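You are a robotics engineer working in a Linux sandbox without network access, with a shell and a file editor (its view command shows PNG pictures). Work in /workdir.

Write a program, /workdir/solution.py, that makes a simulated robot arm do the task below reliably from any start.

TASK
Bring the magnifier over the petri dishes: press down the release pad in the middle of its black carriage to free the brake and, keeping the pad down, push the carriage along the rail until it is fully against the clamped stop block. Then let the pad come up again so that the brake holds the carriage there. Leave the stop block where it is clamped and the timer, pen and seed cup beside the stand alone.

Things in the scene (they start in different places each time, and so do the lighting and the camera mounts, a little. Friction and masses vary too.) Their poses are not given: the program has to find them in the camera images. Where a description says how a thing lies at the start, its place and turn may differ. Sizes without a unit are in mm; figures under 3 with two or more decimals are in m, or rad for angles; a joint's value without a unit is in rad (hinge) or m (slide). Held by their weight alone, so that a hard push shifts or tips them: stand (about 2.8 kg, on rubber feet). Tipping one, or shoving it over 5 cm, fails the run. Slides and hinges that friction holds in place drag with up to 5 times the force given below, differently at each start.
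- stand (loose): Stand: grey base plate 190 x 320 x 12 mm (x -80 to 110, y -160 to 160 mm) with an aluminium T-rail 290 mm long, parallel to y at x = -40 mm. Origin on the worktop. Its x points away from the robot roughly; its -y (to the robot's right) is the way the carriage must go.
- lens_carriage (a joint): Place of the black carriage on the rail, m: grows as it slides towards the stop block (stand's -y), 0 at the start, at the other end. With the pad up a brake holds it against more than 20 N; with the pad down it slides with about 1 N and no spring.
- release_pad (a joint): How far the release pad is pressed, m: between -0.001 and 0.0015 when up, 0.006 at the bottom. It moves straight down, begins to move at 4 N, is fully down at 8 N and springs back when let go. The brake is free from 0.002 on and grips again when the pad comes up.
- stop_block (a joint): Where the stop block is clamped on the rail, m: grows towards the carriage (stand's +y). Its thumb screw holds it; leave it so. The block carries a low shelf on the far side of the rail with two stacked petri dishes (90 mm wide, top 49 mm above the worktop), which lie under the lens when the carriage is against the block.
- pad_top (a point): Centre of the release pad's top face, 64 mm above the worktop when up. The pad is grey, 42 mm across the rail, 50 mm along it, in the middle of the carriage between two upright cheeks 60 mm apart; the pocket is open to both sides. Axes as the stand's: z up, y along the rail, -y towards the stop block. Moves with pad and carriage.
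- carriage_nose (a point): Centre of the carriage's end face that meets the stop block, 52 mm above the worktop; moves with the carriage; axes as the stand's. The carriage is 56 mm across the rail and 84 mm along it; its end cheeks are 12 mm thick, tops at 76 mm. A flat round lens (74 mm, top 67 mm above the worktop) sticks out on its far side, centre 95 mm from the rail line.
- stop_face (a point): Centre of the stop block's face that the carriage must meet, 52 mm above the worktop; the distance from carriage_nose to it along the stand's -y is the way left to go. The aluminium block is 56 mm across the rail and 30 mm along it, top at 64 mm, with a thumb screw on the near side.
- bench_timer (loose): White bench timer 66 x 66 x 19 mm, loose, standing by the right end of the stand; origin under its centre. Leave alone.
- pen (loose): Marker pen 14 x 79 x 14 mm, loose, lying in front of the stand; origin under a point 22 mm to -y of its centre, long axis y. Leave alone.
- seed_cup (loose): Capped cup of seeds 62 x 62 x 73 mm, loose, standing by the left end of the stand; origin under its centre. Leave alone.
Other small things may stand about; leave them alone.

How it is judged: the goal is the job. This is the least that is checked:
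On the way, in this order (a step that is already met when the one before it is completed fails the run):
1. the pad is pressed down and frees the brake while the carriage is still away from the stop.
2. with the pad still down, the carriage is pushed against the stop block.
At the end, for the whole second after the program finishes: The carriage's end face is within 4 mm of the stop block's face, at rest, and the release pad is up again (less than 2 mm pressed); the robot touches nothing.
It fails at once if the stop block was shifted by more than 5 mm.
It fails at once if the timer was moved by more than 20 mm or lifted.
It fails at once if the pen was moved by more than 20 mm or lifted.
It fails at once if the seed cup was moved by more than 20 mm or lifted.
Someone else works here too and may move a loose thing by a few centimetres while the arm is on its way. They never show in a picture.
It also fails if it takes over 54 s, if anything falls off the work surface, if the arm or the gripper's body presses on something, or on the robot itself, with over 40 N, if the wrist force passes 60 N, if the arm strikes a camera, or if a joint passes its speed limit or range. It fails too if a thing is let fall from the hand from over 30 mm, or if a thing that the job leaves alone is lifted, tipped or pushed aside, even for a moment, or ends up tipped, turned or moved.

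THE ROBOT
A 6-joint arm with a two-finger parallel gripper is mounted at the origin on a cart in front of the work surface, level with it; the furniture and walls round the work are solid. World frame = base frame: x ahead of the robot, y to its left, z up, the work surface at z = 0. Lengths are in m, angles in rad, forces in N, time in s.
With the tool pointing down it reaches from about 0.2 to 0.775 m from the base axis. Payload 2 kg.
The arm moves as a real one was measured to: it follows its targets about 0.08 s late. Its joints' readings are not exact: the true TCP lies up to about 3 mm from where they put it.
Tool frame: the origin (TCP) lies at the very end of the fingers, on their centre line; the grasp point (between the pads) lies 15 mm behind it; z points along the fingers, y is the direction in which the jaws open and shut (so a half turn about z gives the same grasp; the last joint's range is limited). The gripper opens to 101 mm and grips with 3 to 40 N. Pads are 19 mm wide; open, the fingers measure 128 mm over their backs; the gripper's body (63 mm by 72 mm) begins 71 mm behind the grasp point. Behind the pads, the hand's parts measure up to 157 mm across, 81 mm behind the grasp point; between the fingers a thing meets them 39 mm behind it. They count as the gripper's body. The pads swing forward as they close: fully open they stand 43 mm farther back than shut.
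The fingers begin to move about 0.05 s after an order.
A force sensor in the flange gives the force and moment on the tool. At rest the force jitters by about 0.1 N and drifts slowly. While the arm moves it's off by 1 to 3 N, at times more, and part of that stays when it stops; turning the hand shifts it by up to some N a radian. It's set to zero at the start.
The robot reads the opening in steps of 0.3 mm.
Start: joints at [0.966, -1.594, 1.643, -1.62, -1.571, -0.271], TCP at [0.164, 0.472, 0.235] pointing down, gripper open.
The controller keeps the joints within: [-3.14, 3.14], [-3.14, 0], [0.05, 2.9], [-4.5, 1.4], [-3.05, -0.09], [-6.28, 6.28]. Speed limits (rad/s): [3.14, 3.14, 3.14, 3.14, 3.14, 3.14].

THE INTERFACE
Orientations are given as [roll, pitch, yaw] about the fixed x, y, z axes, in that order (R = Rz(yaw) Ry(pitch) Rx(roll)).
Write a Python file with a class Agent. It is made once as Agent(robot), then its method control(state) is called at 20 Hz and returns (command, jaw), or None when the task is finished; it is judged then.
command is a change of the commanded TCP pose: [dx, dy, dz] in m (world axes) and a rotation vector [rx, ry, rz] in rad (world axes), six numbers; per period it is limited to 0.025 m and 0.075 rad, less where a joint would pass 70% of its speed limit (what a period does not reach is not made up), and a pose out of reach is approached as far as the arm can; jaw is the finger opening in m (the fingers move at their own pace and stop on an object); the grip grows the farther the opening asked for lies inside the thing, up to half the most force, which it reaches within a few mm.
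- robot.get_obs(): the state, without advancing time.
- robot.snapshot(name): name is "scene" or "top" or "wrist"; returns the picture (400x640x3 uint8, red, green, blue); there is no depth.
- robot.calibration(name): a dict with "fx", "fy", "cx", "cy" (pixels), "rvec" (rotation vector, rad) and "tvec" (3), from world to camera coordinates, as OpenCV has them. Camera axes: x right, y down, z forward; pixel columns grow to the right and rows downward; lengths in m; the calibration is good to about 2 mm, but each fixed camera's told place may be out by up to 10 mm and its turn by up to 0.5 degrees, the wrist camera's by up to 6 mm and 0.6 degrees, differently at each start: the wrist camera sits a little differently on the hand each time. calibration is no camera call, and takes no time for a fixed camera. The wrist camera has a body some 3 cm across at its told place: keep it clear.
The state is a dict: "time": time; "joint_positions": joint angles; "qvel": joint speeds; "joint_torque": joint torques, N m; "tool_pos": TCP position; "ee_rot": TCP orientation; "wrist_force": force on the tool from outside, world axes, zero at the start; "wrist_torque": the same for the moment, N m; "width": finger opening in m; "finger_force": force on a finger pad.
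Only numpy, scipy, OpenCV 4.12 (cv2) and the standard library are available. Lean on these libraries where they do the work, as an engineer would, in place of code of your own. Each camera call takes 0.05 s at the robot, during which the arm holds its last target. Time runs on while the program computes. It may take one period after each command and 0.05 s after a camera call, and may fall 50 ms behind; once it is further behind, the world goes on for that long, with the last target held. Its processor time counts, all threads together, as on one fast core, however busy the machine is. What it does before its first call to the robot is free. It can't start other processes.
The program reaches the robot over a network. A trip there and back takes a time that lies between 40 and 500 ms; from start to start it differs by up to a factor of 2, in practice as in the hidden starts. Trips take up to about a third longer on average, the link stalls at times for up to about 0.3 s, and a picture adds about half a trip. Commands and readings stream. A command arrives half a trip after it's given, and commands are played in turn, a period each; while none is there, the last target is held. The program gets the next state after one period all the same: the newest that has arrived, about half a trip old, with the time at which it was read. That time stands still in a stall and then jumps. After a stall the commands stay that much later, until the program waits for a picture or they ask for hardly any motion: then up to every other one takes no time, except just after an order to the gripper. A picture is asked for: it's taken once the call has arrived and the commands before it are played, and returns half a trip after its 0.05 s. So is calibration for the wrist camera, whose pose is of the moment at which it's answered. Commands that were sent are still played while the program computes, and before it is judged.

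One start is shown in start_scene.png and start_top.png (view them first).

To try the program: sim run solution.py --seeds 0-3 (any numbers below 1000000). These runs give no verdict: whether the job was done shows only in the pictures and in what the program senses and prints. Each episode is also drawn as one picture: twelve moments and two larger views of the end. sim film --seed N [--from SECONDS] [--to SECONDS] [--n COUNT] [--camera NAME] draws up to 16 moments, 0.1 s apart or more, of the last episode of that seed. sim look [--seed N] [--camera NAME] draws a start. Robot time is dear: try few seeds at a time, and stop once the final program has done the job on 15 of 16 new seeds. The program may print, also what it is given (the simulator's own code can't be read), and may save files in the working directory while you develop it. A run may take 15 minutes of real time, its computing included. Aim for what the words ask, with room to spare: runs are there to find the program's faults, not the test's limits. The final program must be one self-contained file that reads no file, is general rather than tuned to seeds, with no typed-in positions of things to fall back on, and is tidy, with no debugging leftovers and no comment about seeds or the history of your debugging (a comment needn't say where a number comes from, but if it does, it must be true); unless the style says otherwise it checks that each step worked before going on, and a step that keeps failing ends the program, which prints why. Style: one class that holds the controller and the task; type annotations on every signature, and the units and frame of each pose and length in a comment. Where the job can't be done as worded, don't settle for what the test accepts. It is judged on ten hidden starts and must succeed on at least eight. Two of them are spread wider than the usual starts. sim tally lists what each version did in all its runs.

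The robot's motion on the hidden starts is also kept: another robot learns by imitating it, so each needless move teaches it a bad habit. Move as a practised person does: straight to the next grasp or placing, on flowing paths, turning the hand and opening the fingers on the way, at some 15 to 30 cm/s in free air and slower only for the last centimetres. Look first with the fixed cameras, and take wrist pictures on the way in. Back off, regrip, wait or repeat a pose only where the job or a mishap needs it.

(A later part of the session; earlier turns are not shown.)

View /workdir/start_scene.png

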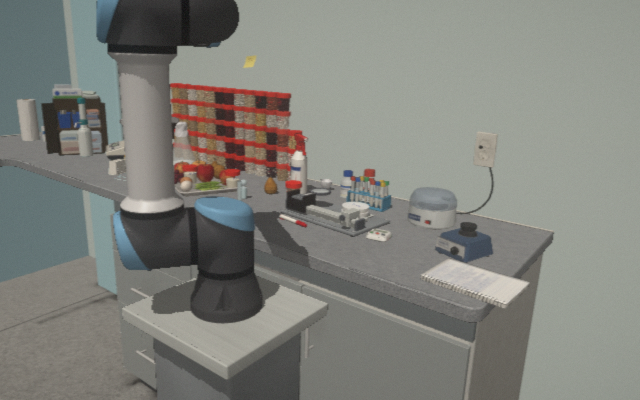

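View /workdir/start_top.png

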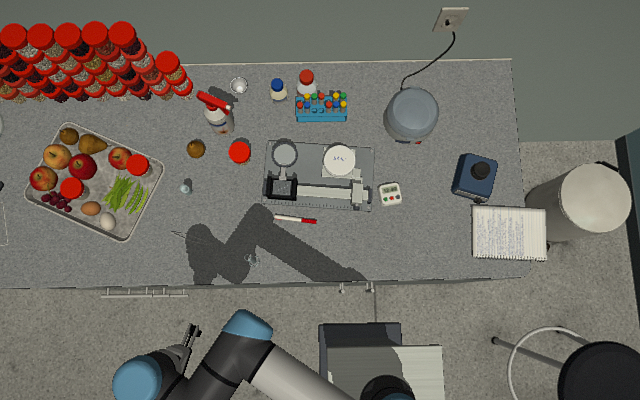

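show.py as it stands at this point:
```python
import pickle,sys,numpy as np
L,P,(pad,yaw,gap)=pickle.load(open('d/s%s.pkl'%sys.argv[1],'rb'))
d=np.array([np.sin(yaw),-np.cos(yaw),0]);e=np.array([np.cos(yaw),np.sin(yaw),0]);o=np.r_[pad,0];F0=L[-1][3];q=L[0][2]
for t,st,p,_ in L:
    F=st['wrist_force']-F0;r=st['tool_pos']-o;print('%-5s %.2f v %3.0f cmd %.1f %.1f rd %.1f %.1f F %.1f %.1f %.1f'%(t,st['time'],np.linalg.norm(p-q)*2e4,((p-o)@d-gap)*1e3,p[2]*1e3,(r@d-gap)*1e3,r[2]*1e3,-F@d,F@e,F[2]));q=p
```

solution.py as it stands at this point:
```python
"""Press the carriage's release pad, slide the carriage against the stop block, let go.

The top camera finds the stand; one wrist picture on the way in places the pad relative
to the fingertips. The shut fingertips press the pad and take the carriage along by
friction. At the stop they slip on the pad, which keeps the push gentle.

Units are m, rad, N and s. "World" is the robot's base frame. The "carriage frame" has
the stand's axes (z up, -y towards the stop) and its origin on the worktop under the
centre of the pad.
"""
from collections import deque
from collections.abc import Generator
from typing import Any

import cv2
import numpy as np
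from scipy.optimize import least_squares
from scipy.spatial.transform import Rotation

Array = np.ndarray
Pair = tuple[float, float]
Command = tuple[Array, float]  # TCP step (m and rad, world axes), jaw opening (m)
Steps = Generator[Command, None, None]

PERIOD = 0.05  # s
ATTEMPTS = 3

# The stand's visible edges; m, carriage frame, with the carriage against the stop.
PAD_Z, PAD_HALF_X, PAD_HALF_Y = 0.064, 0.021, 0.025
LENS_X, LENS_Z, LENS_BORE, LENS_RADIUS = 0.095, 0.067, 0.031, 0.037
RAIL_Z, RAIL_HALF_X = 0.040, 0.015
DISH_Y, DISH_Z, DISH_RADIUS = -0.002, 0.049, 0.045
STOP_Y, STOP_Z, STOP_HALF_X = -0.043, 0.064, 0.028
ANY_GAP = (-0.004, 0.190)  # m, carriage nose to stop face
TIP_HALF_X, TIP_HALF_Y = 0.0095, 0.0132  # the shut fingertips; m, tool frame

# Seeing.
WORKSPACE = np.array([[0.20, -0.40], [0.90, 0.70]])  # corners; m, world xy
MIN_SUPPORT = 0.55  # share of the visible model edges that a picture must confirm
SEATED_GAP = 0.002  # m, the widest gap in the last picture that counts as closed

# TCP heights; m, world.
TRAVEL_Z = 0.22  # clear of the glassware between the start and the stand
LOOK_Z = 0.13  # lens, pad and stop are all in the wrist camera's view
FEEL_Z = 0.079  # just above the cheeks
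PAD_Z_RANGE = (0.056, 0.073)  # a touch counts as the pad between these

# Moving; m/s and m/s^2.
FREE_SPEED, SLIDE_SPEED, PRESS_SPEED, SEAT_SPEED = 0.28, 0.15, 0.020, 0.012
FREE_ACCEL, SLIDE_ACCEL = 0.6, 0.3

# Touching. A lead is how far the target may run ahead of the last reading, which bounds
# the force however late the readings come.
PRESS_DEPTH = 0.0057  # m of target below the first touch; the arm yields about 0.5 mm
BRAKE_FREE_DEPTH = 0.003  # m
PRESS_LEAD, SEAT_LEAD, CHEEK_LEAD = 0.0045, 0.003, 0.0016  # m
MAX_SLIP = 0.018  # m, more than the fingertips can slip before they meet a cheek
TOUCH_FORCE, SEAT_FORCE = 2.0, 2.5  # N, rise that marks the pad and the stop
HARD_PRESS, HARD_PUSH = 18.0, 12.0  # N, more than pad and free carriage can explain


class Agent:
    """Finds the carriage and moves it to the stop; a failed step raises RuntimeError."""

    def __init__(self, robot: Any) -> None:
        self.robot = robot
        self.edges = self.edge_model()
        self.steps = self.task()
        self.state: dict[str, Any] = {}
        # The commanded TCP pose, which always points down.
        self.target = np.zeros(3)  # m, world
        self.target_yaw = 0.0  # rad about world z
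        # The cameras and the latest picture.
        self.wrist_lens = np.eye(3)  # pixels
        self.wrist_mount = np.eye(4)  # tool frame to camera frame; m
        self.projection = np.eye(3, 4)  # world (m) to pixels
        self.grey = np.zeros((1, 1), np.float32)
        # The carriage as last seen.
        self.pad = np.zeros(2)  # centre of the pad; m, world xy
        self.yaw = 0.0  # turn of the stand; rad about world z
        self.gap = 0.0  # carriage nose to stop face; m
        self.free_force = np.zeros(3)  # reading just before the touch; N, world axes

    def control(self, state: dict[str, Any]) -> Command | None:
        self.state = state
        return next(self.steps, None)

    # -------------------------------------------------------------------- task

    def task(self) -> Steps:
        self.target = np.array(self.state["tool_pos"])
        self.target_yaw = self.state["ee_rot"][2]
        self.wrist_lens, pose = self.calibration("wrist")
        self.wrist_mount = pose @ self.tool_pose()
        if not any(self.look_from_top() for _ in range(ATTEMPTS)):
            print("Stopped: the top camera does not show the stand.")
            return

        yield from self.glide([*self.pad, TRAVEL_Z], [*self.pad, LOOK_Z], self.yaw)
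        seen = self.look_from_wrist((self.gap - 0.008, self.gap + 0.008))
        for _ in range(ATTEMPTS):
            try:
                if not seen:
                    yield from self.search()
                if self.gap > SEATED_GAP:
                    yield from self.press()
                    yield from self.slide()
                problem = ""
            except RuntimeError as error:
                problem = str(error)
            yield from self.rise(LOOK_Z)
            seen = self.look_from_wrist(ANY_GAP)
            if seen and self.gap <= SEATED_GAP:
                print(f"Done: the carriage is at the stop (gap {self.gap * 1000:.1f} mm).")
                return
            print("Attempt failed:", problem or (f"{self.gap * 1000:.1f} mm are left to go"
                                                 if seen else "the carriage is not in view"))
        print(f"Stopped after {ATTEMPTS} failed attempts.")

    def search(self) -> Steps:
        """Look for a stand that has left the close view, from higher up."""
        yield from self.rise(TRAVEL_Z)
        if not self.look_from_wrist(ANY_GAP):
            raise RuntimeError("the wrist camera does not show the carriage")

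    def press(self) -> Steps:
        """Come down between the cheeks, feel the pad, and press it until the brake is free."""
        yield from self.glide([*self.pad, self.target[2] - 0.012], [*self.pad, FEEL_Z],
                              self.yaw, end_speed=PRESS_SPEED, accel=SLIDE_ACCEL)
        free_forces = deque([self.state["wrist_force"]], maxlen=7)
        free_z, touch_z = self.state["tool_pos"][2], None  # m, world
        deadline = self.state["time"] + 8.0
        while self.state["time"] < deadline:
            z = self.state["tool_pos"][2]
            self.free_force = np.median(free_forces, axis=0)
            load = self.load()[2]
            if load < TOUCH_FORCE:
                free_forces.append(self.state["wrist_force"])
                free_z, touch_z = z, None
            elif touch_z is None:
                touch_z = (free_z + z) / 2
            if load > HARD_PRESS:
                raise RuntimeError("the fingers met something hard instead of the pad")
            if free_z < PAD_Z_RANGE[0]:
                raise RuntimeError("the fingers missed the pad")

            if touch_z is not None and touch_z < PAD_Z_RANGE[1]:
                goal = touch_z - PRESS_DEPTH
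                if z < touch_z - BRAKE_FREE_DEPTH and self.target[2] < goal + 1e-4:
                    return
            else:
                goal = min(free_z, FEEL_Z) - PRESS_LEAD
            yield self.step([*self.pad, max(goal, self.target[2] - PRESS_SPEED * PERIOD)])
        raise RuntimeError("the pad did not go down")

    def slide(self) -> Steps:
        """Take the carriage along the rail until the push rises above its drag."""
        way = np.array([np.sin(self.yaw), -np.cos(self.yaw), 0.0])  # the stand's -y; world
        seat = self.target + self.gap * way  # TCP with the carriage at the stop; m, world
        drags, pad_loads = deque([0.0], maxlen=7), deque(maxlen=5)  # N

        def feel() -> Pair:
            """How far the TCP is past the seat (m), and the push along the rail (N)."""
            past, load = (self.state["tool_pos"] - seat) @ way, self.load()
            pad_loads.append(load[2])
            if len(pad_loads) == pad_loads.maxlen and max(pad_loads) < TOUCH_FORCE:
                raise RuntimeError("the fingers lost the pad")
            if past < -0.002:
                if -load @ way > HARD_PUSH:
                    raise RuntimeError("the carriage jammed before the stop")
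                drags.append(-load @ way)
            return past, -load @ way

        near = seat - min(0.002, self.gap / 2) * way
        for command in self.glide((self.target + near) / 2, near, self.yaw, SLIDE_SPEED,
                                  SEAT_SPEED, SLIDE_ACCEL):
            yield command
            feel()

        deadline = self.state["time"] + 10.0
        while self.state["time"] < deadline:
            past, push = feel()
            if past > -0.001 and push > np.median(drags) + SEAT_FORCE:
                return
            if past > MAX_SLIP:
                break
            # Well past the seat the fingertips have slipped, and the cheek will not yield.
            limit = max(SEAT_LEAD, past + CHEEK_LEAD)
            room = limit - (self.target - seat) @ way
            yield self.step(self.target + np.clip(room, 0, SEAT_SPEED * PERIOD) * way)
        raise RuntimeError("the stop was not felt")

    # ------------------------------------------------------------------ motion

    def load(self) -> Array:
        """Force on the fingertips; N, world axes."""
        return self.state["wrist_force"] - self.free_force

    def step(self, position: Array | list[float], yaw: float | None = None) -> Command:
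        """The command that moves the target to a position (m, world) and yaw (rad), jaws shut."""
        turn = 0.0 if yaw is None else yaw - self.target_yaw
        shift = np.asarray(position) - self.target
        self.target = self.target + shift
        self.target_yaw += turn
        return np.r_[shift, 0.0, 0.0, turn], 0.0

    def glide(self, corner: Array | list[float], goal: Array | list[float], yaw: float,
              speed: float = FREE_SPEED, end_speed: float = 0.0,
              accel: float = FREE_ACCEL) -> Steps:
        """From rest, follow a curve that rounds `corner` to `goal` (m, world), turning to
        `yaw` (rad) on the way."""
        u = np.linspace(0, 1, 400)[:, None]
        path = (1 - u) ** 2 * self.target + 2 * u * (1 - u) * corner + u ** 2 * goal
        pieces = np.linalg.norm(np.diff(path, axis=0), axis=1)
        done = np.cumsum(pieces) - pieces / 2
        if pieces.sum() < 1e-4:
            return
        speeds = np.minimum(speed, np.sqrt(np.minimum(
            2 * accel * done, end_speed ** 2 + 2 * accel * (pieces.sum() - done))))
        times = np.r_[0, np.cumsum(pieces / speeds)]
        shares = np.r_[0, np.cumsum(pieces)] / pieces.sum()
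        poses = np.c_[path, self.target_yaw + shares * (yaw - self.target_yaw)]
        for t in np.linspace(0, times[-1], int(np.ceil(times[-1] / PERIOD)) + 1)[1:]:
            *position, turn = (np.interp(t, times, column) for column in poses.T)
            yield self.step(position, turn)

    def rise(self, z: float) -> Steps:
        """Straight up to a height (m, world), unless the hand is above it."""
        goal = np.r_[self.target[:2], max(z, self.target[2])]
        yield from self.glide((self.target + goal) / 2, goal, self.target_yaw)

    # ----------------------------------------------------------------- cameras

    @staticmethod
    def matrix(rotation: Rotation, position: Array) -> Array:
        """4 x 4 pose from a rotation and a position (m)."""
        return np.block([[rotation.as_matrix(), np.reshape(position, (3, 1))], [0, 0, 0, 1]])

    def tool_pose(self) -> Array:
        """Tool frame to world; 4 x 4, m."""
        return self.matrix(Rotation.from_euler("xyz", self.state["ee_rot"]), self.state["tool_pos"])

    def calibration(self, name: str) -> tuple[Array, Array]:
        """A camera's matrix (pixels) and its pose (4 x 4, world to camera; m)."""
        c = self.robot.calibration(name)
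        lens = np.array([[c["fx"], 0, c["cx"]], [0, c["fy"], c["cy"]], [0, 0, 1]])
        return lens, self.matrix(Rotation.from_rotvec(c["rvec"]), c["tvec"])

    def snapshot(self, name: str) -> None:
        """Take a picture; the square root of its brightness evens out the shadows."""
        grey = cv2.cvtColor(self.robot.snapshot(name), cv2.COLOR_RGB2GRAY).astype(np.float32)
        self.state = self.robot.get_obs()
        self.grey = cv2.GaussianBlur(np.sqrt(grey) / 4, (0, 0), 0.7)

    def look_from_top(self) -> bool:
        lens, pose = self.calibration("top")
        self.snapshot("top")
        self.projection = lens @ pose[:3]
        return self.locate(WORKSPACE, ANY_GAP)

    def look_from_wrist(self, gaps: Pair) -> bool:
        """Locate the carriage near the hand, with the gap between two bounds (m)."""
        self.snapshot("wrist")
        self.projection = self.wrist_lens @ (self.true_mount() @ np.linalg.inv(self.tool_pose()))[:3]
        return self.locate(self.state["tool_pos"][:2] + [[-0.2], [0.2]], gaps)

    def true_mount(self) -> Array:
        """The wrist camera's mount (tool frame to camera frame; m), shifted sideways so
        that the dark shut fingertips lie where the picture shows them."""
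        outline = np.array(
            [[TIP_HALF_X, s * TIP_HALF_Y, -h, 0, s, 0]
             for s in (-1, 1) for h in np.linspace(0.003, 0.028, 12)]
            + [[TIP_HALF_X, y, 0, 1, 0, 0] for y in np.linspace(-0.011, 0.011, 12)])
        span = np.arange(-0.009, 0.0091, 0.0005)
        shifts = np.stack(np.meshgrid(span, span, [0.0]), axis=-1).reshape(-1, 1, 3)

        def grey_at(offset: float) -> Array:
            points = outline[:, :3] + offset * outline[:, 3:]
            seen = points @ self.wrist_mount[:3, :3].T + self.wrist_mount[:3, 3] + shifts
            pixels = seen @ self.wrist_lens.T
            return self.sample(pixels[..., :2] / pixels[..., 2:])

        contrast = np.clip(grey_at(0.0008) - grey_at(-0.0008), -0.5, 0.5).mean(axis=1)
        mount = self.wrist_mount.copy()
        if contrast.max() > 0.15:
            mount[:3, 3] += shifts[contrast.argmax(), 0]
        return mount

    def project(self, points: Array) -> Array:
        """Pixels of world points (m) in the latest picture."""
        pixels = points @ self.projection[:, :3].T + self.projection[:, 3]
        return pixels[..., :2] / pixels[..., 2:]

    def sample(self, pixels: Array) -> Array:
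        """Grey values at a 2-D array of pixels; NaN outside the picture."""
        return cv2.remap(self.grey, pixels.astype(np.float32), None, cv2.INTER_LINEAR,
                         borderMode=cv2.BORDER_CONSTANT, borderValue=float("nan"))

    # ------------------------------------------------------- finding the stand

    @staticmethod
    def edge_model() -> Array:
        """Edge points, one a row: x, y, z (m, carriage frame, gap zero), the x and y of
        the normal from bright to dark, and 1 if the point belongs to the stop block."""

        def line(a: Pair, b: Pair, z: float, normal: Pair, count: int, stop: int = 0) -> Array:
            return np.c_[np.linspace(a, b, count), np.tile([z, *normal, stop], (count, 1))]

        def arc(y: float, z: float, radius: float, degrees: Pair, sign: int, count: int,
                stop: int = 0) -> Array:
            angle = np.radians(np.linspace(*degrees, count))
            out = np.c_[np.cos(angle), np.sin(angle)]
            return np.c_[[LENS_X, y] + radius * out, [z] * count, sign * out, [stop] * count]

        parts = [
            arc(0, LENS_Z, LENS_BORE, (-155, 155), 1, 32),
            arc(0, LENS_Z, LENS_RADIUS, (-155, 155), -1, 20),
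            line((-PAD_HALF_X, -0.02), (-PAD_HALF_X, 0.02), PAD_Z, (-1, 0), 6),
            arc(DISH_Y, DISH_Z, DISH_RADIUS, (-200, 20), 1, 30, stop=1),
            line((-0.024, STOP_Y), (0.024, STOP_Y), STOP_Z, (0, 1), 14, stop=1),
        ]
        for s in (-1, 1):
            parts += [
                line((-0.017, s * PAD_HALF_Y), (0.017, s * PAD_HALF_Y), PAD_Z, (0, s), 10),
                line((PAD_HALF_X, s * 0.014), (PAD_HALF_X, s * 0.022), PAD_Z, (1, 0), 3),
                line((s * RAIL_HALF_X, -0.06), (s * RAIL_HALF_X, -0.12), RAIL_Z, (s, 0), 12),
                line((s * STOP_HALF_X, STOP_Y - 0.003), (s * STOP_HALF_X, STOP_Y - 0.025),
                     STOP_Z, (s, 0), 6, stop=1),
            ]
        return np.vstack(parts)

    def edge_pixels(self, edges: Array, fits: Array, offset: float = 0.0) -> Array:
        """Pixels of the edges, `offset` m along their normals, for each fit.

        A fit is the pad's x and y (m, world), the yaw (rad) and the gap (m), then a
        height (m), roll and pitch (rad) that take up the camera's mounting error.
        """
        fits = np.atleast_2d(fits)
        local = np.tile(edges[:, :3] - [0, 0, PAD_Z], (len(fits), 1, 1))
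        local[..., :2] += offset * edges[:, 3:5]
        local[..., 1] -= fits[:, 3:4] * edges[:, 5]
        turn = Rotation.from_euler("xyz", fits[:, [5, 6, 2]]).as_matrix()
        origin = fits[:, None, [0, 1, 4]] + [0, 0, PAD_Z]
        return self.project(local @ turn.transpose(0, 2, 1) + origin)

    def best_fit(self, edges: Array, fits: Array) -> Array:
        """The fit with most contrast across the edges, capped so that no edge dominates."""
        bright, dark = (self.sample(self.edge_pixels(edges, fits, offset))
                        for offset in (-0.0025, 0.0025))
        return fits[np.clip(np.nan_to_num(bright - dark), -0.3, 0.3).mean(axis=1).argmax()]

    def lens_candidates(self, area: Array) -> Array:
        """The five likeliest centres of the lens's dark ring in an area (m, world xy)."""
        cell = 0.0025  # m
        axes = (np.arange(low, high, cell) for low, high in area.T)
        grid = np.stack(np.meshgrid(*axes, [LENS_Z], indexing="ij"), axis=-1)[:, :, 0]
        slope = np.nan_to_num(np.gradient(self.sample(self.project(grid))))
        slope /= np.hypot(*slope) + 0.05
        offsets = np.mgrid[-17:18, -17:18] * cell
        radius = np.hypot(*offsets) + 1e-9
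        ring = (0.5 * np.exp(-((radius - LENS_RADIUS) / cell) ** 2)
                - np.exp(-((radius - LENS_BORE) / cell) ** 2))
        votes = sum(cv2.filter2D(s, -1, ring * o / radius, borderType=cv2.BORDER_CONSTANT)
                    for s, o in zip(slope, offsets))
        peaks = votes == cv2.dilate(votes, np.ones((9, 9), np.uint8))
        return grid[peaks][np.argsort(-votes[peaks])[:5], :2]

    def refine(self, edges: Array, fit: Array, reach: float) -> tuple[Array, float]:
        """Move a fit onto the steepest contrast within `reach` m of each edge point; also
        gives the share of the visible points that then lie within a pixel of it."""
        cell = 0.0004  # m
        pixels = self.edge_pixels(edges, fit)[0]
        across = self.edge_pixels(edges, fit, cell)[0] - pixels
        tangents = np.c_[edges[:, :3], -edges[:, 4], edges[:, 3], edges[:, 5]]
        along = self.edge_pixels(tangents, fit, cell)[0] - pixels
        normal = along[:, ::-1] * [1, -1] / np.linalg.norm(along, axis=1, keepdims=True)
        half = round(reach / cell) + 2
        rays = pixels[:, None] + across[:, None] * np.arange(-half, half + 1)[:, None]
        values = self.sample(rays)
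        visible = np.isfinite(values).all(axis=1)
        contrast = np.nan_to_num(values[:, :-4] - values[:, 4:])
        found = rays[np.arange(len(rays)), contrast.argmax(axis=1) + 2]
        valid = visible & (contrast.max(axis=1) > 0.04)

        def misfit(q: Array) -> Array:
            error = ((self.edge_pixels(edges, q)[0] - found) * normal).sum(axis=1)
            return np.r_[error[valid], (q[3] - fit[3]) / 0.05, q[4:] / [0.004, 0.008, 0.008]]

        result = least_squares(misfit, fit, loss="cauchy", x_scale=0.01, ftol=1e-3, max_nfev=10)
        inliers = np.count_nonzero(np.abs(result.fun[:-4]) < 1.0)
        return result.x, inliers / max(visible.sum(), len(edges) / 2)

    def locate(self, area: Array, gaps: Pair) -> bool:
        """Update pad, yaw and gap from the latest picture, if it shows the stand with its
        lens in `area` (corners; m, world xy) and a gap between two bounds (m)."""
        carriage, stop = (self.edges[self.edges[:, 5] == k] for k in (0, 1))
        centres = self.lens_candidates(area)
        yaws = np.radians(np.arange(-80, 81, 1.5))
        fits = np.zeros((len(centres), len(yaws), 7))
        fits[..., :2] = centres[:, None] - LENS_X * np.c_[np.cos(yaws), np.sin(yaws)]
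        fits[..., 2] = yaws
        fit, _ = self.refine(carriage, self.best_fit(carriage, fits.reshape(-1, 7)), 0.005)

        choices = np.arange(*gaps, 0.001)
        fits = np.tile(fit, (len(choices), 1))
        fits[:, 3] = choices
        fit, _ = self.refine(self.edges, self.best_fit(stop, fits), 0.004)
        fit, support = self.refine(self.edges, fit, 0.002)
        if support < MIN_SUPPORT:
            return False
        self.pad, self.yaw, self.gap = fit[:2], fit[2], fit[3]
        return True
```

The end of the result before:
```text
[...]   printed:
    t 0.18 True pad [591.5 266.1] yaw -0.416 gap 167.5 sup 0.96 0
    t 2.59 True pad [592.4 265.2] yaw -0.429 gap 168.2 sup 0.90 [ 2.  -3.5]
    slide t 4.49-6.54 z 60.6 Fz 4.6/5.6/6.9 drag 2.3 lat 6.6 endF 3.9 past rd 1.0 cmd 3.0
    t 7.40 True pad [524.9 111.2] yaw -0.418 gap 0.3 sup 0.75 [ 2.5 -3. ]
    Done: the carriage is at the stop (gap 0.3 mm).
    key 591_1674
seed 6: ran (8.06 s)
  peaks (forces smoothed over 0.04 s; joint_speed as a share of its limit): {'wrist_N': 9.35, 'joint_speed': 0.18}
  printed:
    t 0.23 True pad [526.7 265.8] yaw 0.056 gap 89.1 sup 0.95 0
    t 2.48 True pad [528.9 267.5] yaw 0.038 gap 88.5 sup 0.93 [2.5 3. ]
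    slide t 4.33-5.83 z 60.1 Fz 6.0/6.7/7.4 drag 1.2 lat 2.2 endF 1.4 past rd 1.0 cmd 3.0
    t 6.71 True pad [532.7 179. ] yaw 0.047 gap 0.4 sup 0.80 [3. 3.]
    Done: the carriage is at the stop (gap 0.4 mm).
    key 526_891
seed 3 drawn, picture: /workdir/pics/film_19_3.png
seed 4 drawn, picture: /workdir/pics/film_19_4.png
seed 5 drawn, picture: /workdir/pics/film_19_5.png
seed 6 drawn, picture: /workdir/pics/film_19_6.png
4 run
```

```bash
cd /workdir; python3 show.py 488_1200 | tail -n +30; echo; python3 show.py 430_1651 | tail -n 34
```

View /workdir/pics/film_19_4.png

```text
go    1.71 v 276 cmd -139.5 183.5 rd -160.7 203.7 F -1.6 -1.2 -0.2
go    1.76 v 275 cmd -135.3 177.3 rd -156.1 200.2 F -1.8 0.3 -1.0
go    1.81 v 255 cmd -131.6 170.4 rd -151.6 196.3 F -0.1 0.1 -0.0
go    1.86 v 226 cmd -128.6 163.3 rd -147.1 192.0 F 0.3 0.6 0.7
go    1.91 v 197 cmd -126.3 156.2 rd -142.7 187.1 F -0.3 0.3 -0.1
go    1.96 v 167 cmd -124.7 149.2 rd -138.4 181.4 F -0.9 -0.4 1.1
go    2.01 v 138 cmd -123.8 142.9 rd -134.4 175.0 F -1.3 0.1 1.3
go    2.06 v 109 cmd -123.3 137.6 rd -130.8 168.0 F -0.1 1.3 1.4
go    2.11 v  80 cmd -123.1 133.7 rd -128.0 160.9 F -0.6 0.1 0.5
go    2.16 v  51 cmd -123.0 131.1 rd -125.9 153.8 F -0.2 -0.4 0.4
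go    2.21 v  23 cmd -123.0 130.0 rd -124.4 147.1 F -0.2 -0.2 0.6
press 2.26 v   9 cmd -123.0 129.6 rd -123.6 141.2 F -0.5 0.6 -1.0
press 2.52 v  22 cmd -122.8 128.6 rd -123.0 129.9 F 0.3 -0.1 0.1
press 2.57 v  36 cmd -122.6 127.0 rd -123.0 130.0 F 0.3 -0.0 0.1
press 2.62 v  50 cmd -122.4 124.6 rd -123.0 129.9 F 0.1 -0.0 0.2
press 2.67 v  63 cmd -122.1 121.6 rd -123.0 129.7 F 0.1 -0.2 0.6
press 2.72 v  77 cmd -121.8 117.8 rd -122.9 129.0 F 0.5 -0.7 0.6
press 2.77 v  91 cmd -121.6 113.4 rd -122.7 127.8 F 0.2 -0.5 0.6
press 2.82 v 104 cmd -121.4 108.2 rd -122.5 126.0 F 0.5 0.1 1.0
press 2.87 v 116 cmd -121.3 102.4 rd -122.3 123.5 F 0.1 -0.0 0.2
press 2.92 v 108 cmd -121.2 97.0 rd -122.1 120.3 F 0.8 -0.0 0.5
press 2.97 v  94 cmd -121.1 92.3 rd -121.8 116.2 F 1.4 -0.5 0.7
press 3.02 v  81 cmd -121.1 88.3 rd -121.6 111.5 F -0.1 -0.7 0.4
press 3.07 v  67 cmd -121.1 84.9 rd -121.4 106.2 F 0.1 0.3 -0.5
press 3.12 v  53 cmd -121.0 82.3 rd -121.3 100.7 F 0.7 -0.2 0.6
press 3.17 v  40 cmd -121.0 80.3 rd -121.1 95.6 F 0.1 0.6 0.3
press 3.22 v  26 cmd -121.0 79.0 rd -121.1 91.1 F 0.9 0.6 0.4
press 3.27 v  20 cmd -121.0 78.0 rd -121.0 87.3 F 0.4 0.8 -0.1
press 3.32 v  20 cmd -121.0 77.0 rd -121.0 84.2 F 0.2 0.8 1.0
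press 3.36 v  20 cmd -121.0 76.0 rd -121.0 82.1 F 0.4 0.5 0.3
press 3.42 v  20 cmd -121.0 75.0 rd -121.0 80.0 F 0.1 0.7 -0.1
press 3.47 v  16 cmd -121.0 74.2 rd -121.0 78.7 F 0.3 0.7 -0.2
press 3.52 v  20 cmd -121.0 73.2 rd -121.0 77.6 F 0.4 0.1 0.3
press 3.57 v  20 cmd -121.0 72.2 rd -121.0 76.6 F 0.4 0.7 0.5
press 3.62 v  20 cmd -121.0 71.2 rd -121.0 75.7 F 0.6 0.4 0.0
press 3.67 v  19 cmd -121.0 70.2 rd -121.0 74.7 F 0.5 0.1 -0.2
press 3.72 v  18 cmd -121.0 69.3 rd -121.0 73.8 F 0.3 0.2 0.4
press 3.77 v  19 cmd -121.0 68.3 rd -121.0 72.8 F 0.7 -0.0 0.1
press 3.82 v  20 cmd -121.0 67.4 rd -121.0 71.9 F 0.4 -0.1 0.6
press 3.86 v  16 cmd -121.0 66.5 rd -121.0 71.0 F 0.3 -0.1 0.2
press 3.92 v  20 cmd -121.0 65.5 rd -121.0 69.9 F 0.6 -0.3 -0.1
press 3.97 v  20 cmd -121.0 64.5 rd -121.0 69.0 F 0.0 0.0 0.0
press 3.97 v   1 cmd -121.0 64.5 rd -121.0 69.0 F 0.0 0.0 0.0
press 3.97 v   0 cmd -121.0 64.5 rd -121.0 69.0 F 0.0 0.0 0.0
press 3.97 v   0 cmd -121.0 64.5 rd -121.0 69.0 F 0.0 0.0 0.0
press 3.97 v   0 cmd -121.0 64.5 rd -121.0 69.0 F 0.0 0.0 0.0
press 4.22 v  20 cmd -121.0 63.5 rd -121.1 65.7 F -0.7 -0.7 3.5
press 4.27 v  20 cmd -121.0 62.5 rd -121.1 65.7 F -0.7 -1.0 3.5
press 4.32 v  17 cmd -121.0 61.6 rd -121.1 65.4 F -1.2 -1.3 4.0
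press 4.37 v   0 cmd -121.0 61.6 rd -121.1 64.9 F -0.9 -0.9 4.1
press 4.42 v   0 cmd -121.0 61.6 rd -121.1 64.7 F -0.9 -1.4 4.6
press 4.47 v   0 cmd -121.0 61.6 rd -121.1 64.4 F -0.9 -1.8 4.7
slide 4.52 v  12 cmd -120.4 61.6 rd -121.1 63.6 F -1.0 -1.9 5.1
slide 4.57 v  26 cmd -119.1 61.6 rd -121.1 62.7 F -0.5 -1.9 5.4
slide 4.62 v  41 cmd -117.1 61.6 rd -121.1 62.1 F -0.7 -1.8 5.7
slide 4.67 v  56 cmd -114.3 61.6 rd -121.1 62.0 F -0.8 -1.8 5.9
slide 4.72 v  71 cmd -110.8 61.6 rd -120.9 62.0 F 0.8 -2.0 6.1
slide 4.77 v  85 cmd -106.5 61.6 rd -120.4 62.0 F 1.4 -1.7 6.4
slide 4.82 v 100 cmd -101.5 61.6 rd -119.0 62.0 F 1.9 -1.4 6.5
slide 4.87 v 115 cmd -95.7 61.6 rd -116.8 62.0 F 3.2 -1.6 6.4
slide 4.92 v 130 cmd -89.3 61.6 rd -113.9 62.0 F 3.2 -1.7 5.9
slide 4.97 v 144 cmd -82.0 61.6 rd -110.3 62.0 F 2.5 -2.6 5.5
slide 5.01 v 149 cmd -74.6 61.6 rd -106.7 62.0 F 2.9 -2.3 5.2
slide 5.07 v 149 cmd -67.2 61.6 rd -100.8 62.1 F 3.4 -2.4 5.0
slide 5.12 v 149 cmd -59.7 61.6 rd -94.9 62.1 F 2.3 -1.6 4.8
slide 5.17 v 149 cmd -52.3 61.6 rd -88.3 62.1 F 3.2 -1.0 5.1
slide 5.22 v 149 cmd -44.8 61.6 rd -81.2 62.1 F 2.4 -0.6 5.0
slide 5.27 v 148 cmd -37.4 61.6 rd -73.8 62.1 F 2.1 -0.5 6.0
slide 5.32 v 138 cmd -30.5 61.6 rd -66.3 62.1 F 2.2 -1.1 5.8
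slide 5.37 v 123 cmd -24.4 61.6 rd -58.9 62.1 F 2.6 -2.2 5.5
slide 5.42 v 108 cmd -18.9 61.6 rd -51.4 62.1 F 2.5 -1.4 5.1
slide 5.47 v  93 cmd -14.3 61.6 rd -44.0 62.1 F 1.8 -1.2 5.1
slide 5.52 v  79 cmd -10.3 61.6 rd -36.7 62.1 F 2.3 -0.5 4.6
slide 5.57 v  64 cmd -7.1 61.6 rd -30.0 62.1 F 2.4 -0.3 5.7
slide 5.62 v  49 cmd -4.7 61.6 rd -24.0 62.1 F 1.9 -0.4 5.6
slide 5.67 v  34 cmd -3.0 61.6 rd -18.7 62.1 F 1.2 0.1 5.9
slide 5.72 v  20 cmd -2.0 61.6 rd -14.1 62.1 F 1.1 0.1 6.3
slide 5.77 v  12 cmd -1.4 61.6 rd -10.3 62.1 F 1.1 -0.1 5.4
slide 5.82 v  12 cmd -0.8 61.6 rd -7.2 62.1 F 0.6 -0.1 6.0
slide 5.87 v  12 cmd -0.2 61.6 rd -4.9 62.1 F 0.9 0.5 5.3
slide 5.92 v  12 cmd 0.4 61.6 rd -3.2 62.1 F 0.9 0.1 5.2
slide 5.97 v  12 cmd 1.0 61.6 rd -2.2 62.1 F 1.1 0.6 5.1
slide 6.02 v  12 cmd 1.6 61.6 rd -1.5 62.1 F 1.8 0.7 5.5
slide 6.07 v  12 cmd 2.2 61.6 rd -0.9 62.1 F 1.7 0.7 4.9
slide 6.12 v  12 cmd 2.8 61.6 rd -0.3 62.1 F 1.6 0.5 4.9
slide 6.17 v   4 cmd 3.0 61.6 rd 0.3 62.1 F 1.7 0.7 4.9
rise  6.22 v  18 cmd 3.0 62.5 rd 0.7 62.1 F 4.5 1.1 5.5
rise  6.27 v  44 cmd 3.0 64.7 rd 1.0 62.2 F 6.6 1.0 5.5
rise  6.32 v  71 cmd 3.0 68.3 rd 1.5 62.2 F 5.5 0.4 5.8
rise  6.37 v  98 cmd 3.0 73.2 rd 2.0 62.2 F 5.4 0.1 5.8
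rise  6.42 v 124 cmd 3.0 79.4 rd 2.2 62.5 F 5.0 0.9 5.0
rise  6.47 v 151 cmd 3.0 86.9 rd 2.3 63.7 F 4.4 0.7 3.1
rise  6.52 v 178 cmd 3.0 95.8 rd 2.8 65.8 F 0.4 -0.1 -1.0
rise  6.57 v 178 cmd 3.0 104.7 rd 3.0 69.4 F 0.9 0.1 -1.0
rise  6.62 v 151 cmd 3.0 112.3 rd 3.0 74.4 F 0.1 0.1 -1.3
rise  6.67 v 124 cmd 3.0 118.5 rd 3.0 80.8 F 0.1 0.5 -1.3
rise  6.72 v  98 cmd 3.0 123.4 rd 3.0 88.6 F 0.4 -0.2 -1.3
rise  6.77 v  71 cmd 3.0 126.9 rd 3.0 97.2 F 0.3 -0.1 -1.4
rise  6.82 v  44 cmd 3.0 129.1 rd 3.0 105.6 F 1.0 0.1 -0.9
rise  6.87 v  18 cmd 3.0 130.0 rd 2.9 113.0 F 0.1 0.2 -0.7
rise  6.92 v   0 cmd 3.0 130.0 rd 2.9 119.0 F 0.6 0.0 0.6

slide 4.96 v 148 cmd -44.4 59.9 rd -74.1 60.4 F 2.2 1.1 5.9
slide 5.01 v 147 cmd -37.0 59.9 rd -66.7 60.5 F 1.6 2.0 6.5
slide 5.06 v 136 cmd -30.2 59.9 rd -59.3 60.5 F 1.5 2.3 6.6
slide 5.11 v 122 cmd -24.1 59.9 rd -51.9 60.5 F 0.8 2.0 6.2
slide 5.16 v 107 cmd -18.8 59.9 rd -44.5 60.5 F 1.4 2.6 6.0
slide 5.21 v  92 cmd -14.2 59.9 rd -37.3 60.5 F 1.2 2.0 6.0
slide 5.26 v  78 cmd -10.3 59.9 rd -30.5 60.5 F 0.3 3.4 6.3
slide 5.31 v  63 cmd -7.1 59.9 rd -24.4 60.6 F 0.8 3.8 6.1
slide 5.36 v  49 cmd -4.7 59.9 rd -19.0 60.6 F 1.1 4.0 6.6
slide 5.41 v  34 cmd -3.0 59.9 rd -14.4 60.6 F 0.9 3.8 6.5
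slide 5.46 v  20 cmd -2.0 59.9 rd -10.5 60.6 F 1.1 4.1 6.7
slide 5.51 v  12 cmd -1.4 59.9 rd -7.3 60.6 F 0.9 4.0 5.5
slide 5.56 v  12 cmd -0.8 59.9 rd -4.8 60.6 F 0.8 4.8 6.1
slide 5.61 v  12 cmd -0.2 59.9 rd -3.1 60.6 F 0.7 4.6 6.2
slide 5.65 v  12 cmd 0.4 59.9 rd -2.2 60.6 F 0.9 4.8 6.3
slide 5.71 v  12 cmd 1.0 59.9 rd -1.3 60.6 F 1.5 4.7 6.8
slide 5.76 v  12 cmd 1.6 59.9 rd -0.7 60.6 F 1.2 4.9 6.7
slide 5.81 v  12 cmd 2.2 59.9 rd -0.1 60.6 F 1.1 4.7 6.6
slide 5.85 v  12 cmd 2.8 59.9 rd 0.4 60.6 F 1.2 4.6 6.1
rise  5.91 v  18 cmd 2.8 60.8 rd 0.8 60.6 F 4.9 4.3 5.9
rise  5.96 v  45 cmd 2.8 63.0 rd 1.2 60.5 F 5.4 3.5 6.2
rise  6.01 v  73 cmd 2.8 66.7 rd 1.6 60.5 F 6.4 2.5 6.1
rise  6.06 v 100 cmd 2.8 71.7 rd 2.0 60.6 F 6.2 2.0 6.3
rise  6.11 v 128 cmd 2.8 78.1 rd 2.1 61.6 F 5.4 2.5 5.4
rise  6.16 v 155 cmd 2.8 85.8 rd 2.3 63.9 F 3.0 2.1 3.6
rise  6.20 v 182 cmd 2.8 94.9 rd 2.6 66.6 F -0.9 -0.3 -1.3
rise  6.26 v 182 cmd 2.8 104.0 rd 2.7 72.0 F 0.8 0.6 -1.2
rise  6.31 v 155 cmd 2.8 111.8 rd 2.7 78.4 F 0.8 -0.1 -1.5
rise  6.36 v 128 cmd 2.8 118.2 rd 2.7 86.1 F 0.6 0.7 -1.9
rise  6.41 v 100 cmd 2.8 123.2 rd 2.8 94.8 F 0.3 1.5 -1.2
rise  6.46 v  73 cmd 2.8 126.8 rd 2.8 103.6 F -0.7 0.8 -0.2
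rise  6.51 v  45 cmd 2.8 129.1 rd 2.9 111.3 F -0.5 -0.1 0.3
rise  6.56 v  18 cmd 2.8 130.0 rd 2.9 117.8 F -0.0 0.1 0.0
rise  6.61 v   0 cmd 2.8 130.0 rd 2.9 122.8 F 0.0 0.8 0.4
```

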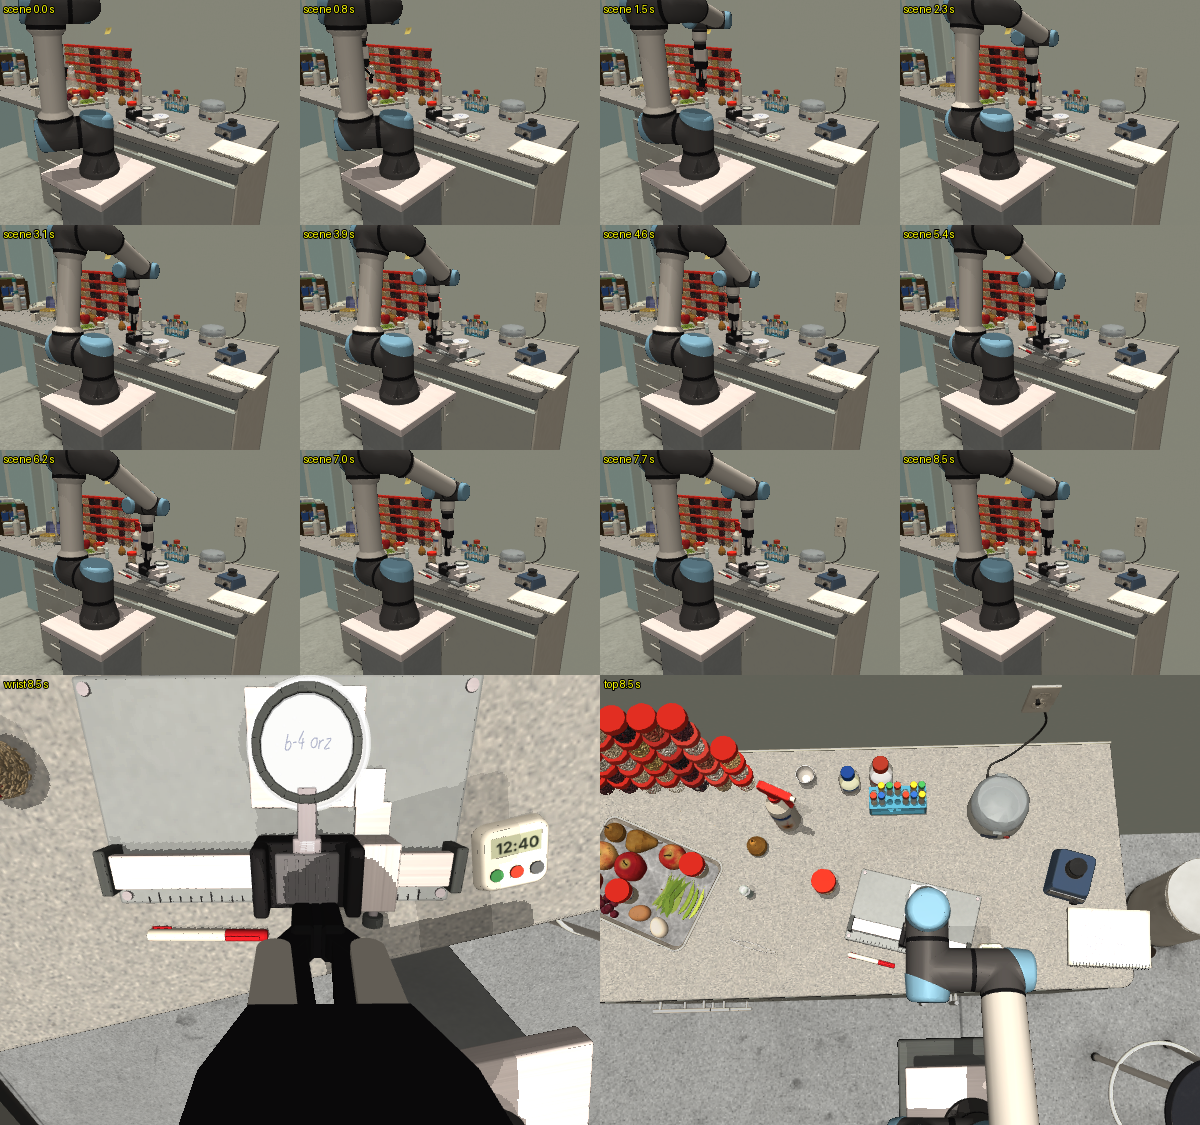

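```bash
cd /workdir; python3 - <<'E'
s=open('solution.py').read()
def rep(a,b):
    global s
    assert s.count(a)==1,a
    s=s.replace(a,b)
rep("""                touch_z = (free_z + z) / 2
""","""                # The touch lies between two readings; across a stall the spring tells where.
                margin = min((free_z - z) / 2, 0.0005)
                touch_z = np.clip(z + (load - PAD_PRELOAD) / PAD_STIFFNESS,
                                  z + margin, free_z - margin)
""")
rep("""PRESS_LEAD, SEAT_LEAD, CHEEK_LEAD = 0.0045, 0.003, 0.0016  # m
""","""PAD_PRELOAD, PAD_STIFFNESS = 4.0, 4.0 / 0.006  # N, N/m
PRESS_LEAD, CHEEK_LEAD = 0.0045, 0.0016  # m
SEAT_OVERRUN = 0.0035  # m of target past the seat, taken up by the fingertips' slip
""")
rep("max(SEAT_LEAD,","max(SEAT_OVERRUN,")
rep("""        shares = np.r_[0, np.cumsum(pieces)] / pieces.sum()
""","""        shares = np.sin(np.pi / 2 * np.minimum(times / (0.85 * times[-1]), 1)) ** 2
""")
rep("""(m, world), turning to
        `yaw` (rad) on the way.""","""(m, world); the turn to
        `yaw` (rad) is over shortly before the end.""")
open('solution.py','w').write(s)
E
cat > off2.py <<'E'
import pickle,glob,sys,numpy as np,solution
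from solution import *
class R:
    def __init__(s,P): s.P=P; s.pics=[p for p in P if p[0]=='pic']
    def calibration(s,n): return [p[2] for p in s.P if p[0]=='cal' and p[1]==n][0]
    def snapshot(s,n): s.cur=s.pics.pop(0); return s.cur[2]
    def get_obs(s): return s.cur[3]
class A(Agent):
    def best_fit(s,edges,fits):
        b,d=(s.sample(s.edge_pixels(edges,fits,o)) for o in (-.0025,.0025));sc=np.clip(np.nan_to_num(b-d),-.3,.3).mean(1);f=fits[sc.argmax()]
        far=(abs(fits[:,3]-f[3])>.006)|(np.linalg.norm(fits[:,:2]-f[:2],axis=1)>.015)
        print('%.2f/%.2f'%(sc.max(),sc[far].max()),end=' ');return f
for f in sorted(glob.glob('d/s*')):
    L,P,_=pickle.load(open(f,'rb'));r=R(P);a=A(r);a.state=L[0][1];a.wrist_lens,p=a.calibration('wrist');a.wrist_mount=p@a.tool_pose()
    print(f,end=' ');a.look_from_top();print('%.1f'%(a.gap*1e3),end=' | ')
    while r.pics: print(a.look_from_wrist(ANY_GAP),'%.1f'%(a.gap*1e3),end=' | ')
    print()
E
python3 off2.py
cat solution.py devtail.py > dev.py
cat dev.py - > mis.py <<'E'
_D=Agent
class Agent(_D):
    n=0
    def locate(s,*a):
        o=super().locate(*a); s.n+=1
        if s.n==1: s.mode=0 if s.gap>.16 else 1 if s.gap>.11 else 2; print('mode',s.mode)
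        d=np.array([np.sin(s.yaw),-np.cos(s.yaw)]);e=np.array([np.cos(s.yaw),np.sin(s.yaw)])
        if s.n==1 and s.mode==0: s.pad=s.pad-.04*d-.035*e
        if s.n==1 and s.mode==2: s.pad=s.pad+.03*d+.04*e
        if s.n==2 and s.mode==1: s.pad=s.pad-.028*d
        if s.n==2 and s.mode==2: s.gap-=.009
        return o
E
sim run mis.py --seeds 4-6
```

```text
d/s430_1651.pkl 0.28/0.15 0.27/0.14 165.1 | 0.29/0.16 0.27/0.15 True 164.4 | 0.24/0.18 0.24/0.16 True 0.1 | 
d/s488_1200.pkl 0.28/0.17 0.21/0.08 120.1 | 0.25/0.16 0.23/0.11 True 120.9 | 0.26/0.18 0.21/0.07 True 0.5 | 
d/s526_891.pkl 0.28/0.17 0.22/0.09 89.1 | 0.30/0.17 0.25/0.12 True 88.5 | 0.28/0.18 0.23/0.09 True 0.4 | 
d/s591_1674.pkl 0.28/0.14 0.24/0.08 167.5 | 0.28/0.16 0.25/0.10 True 168.5 | 0.23/0.18 0.21/0.06 True 0.3 | 
seed 4: ran (10.59 s)
  peaks (forces smoothed over 0.04 s; joint_speed as a share of its limit): {'wrist_N': 49.26, 'joint_speed': 0.26}
  printed:
    t 0.26 True pad [488.1 240.4] yaw -0.266 gap 120.1 sup 0.97 0
    mode 1
    t 2.47 True pad [493.8 236.8] yaw -0.262 gap 121.0 sup 0.96 [ 0.5 -2. ]
    t 4.63 True pad [494.3 236.7] yaw -0.262 gap 119.9 sup 0.91 [ 0.5 -1.5]
    Attempt failed: the fingers met something hard instead of the pad
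    slide t 6.53-8.33 z 60.0 Fz 5.6/6.5/7.0 drag 1.9 lat 5.2 endF 2.1 past rd 1.9 cmd 3.5
    t 9.24 True pad [462.3 120.2] yaw -0.260 gap 0.4 sup 0.82 [ 1.  -1.5]
    Done: the carriage is at the stop (gap 0.4 mm).
    key 488_1200
seed 5: ran (8.73 s)
  peaks (forces smoothed over 0.04 s; joint_speed as a share of its limit): {'wrist_N': 8.36, 'joint_speed': 0.31}
  printed:
    t 0.18 True pad [591.5 266.1] yaw -0.416 gap 167.5 sup 0.96 0
    mode 0
    t 2.49 True pad [591.  265.6] yaw -0.418 gap 169.2 sup 0.86 [ 2.5 -4.5]
    slide t 4.59-6.54 z 60.7 Fz 4.7/5.9/7.2 drag 2.1 lat 2.7 endF 3.5 past rd -0.2 cmd 2.2
    t 7.40 True pad [524.9 111.2] yaw -0.418 gap 0.2 sup 0.76 [ 2.5 -3. ]
    Done: the carriage is at the stop (gap 0.2 mm).
    key 591_1674
seed 6: ran (9.67 s)
  peaks (forces smoothed over 0.04 s; joint_speed as a share of its limit): {'wrist_N': 8.91, 'joint_speed': 0.18}
  printed:
    t 0.23 True pad [526.7 265.8] yaw 0.056 gap 89.1 sup 0.95 0
    mode 2
    t 2.67 True pad [528.7 267.2] yaw 0.043 gap 88.3 sup 0.84 [2.  2.5]
    slide t 4.62-7.42 z 60.4 Fz 5.7/6.4/7.3 drag 1.4 lat 3.2 endF 2.1 past rd 10.1 cmd 11.6
    t 8.32 True pad [532.7 179.1] yaw 0.045 gap 0.5 sup 0.81 [3. 3.]
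    Done: the carriage is at the stop (gap 0.5 mm).
    key 526_891
seed 4 drawn, picture: /workdir/pics/film_22_4.png
seed 5 drawn, picture: /workdir/pics/film_22_5.png
seed 6 drawn, picture: /workdir/pics/film_22_6.png
3 run
```

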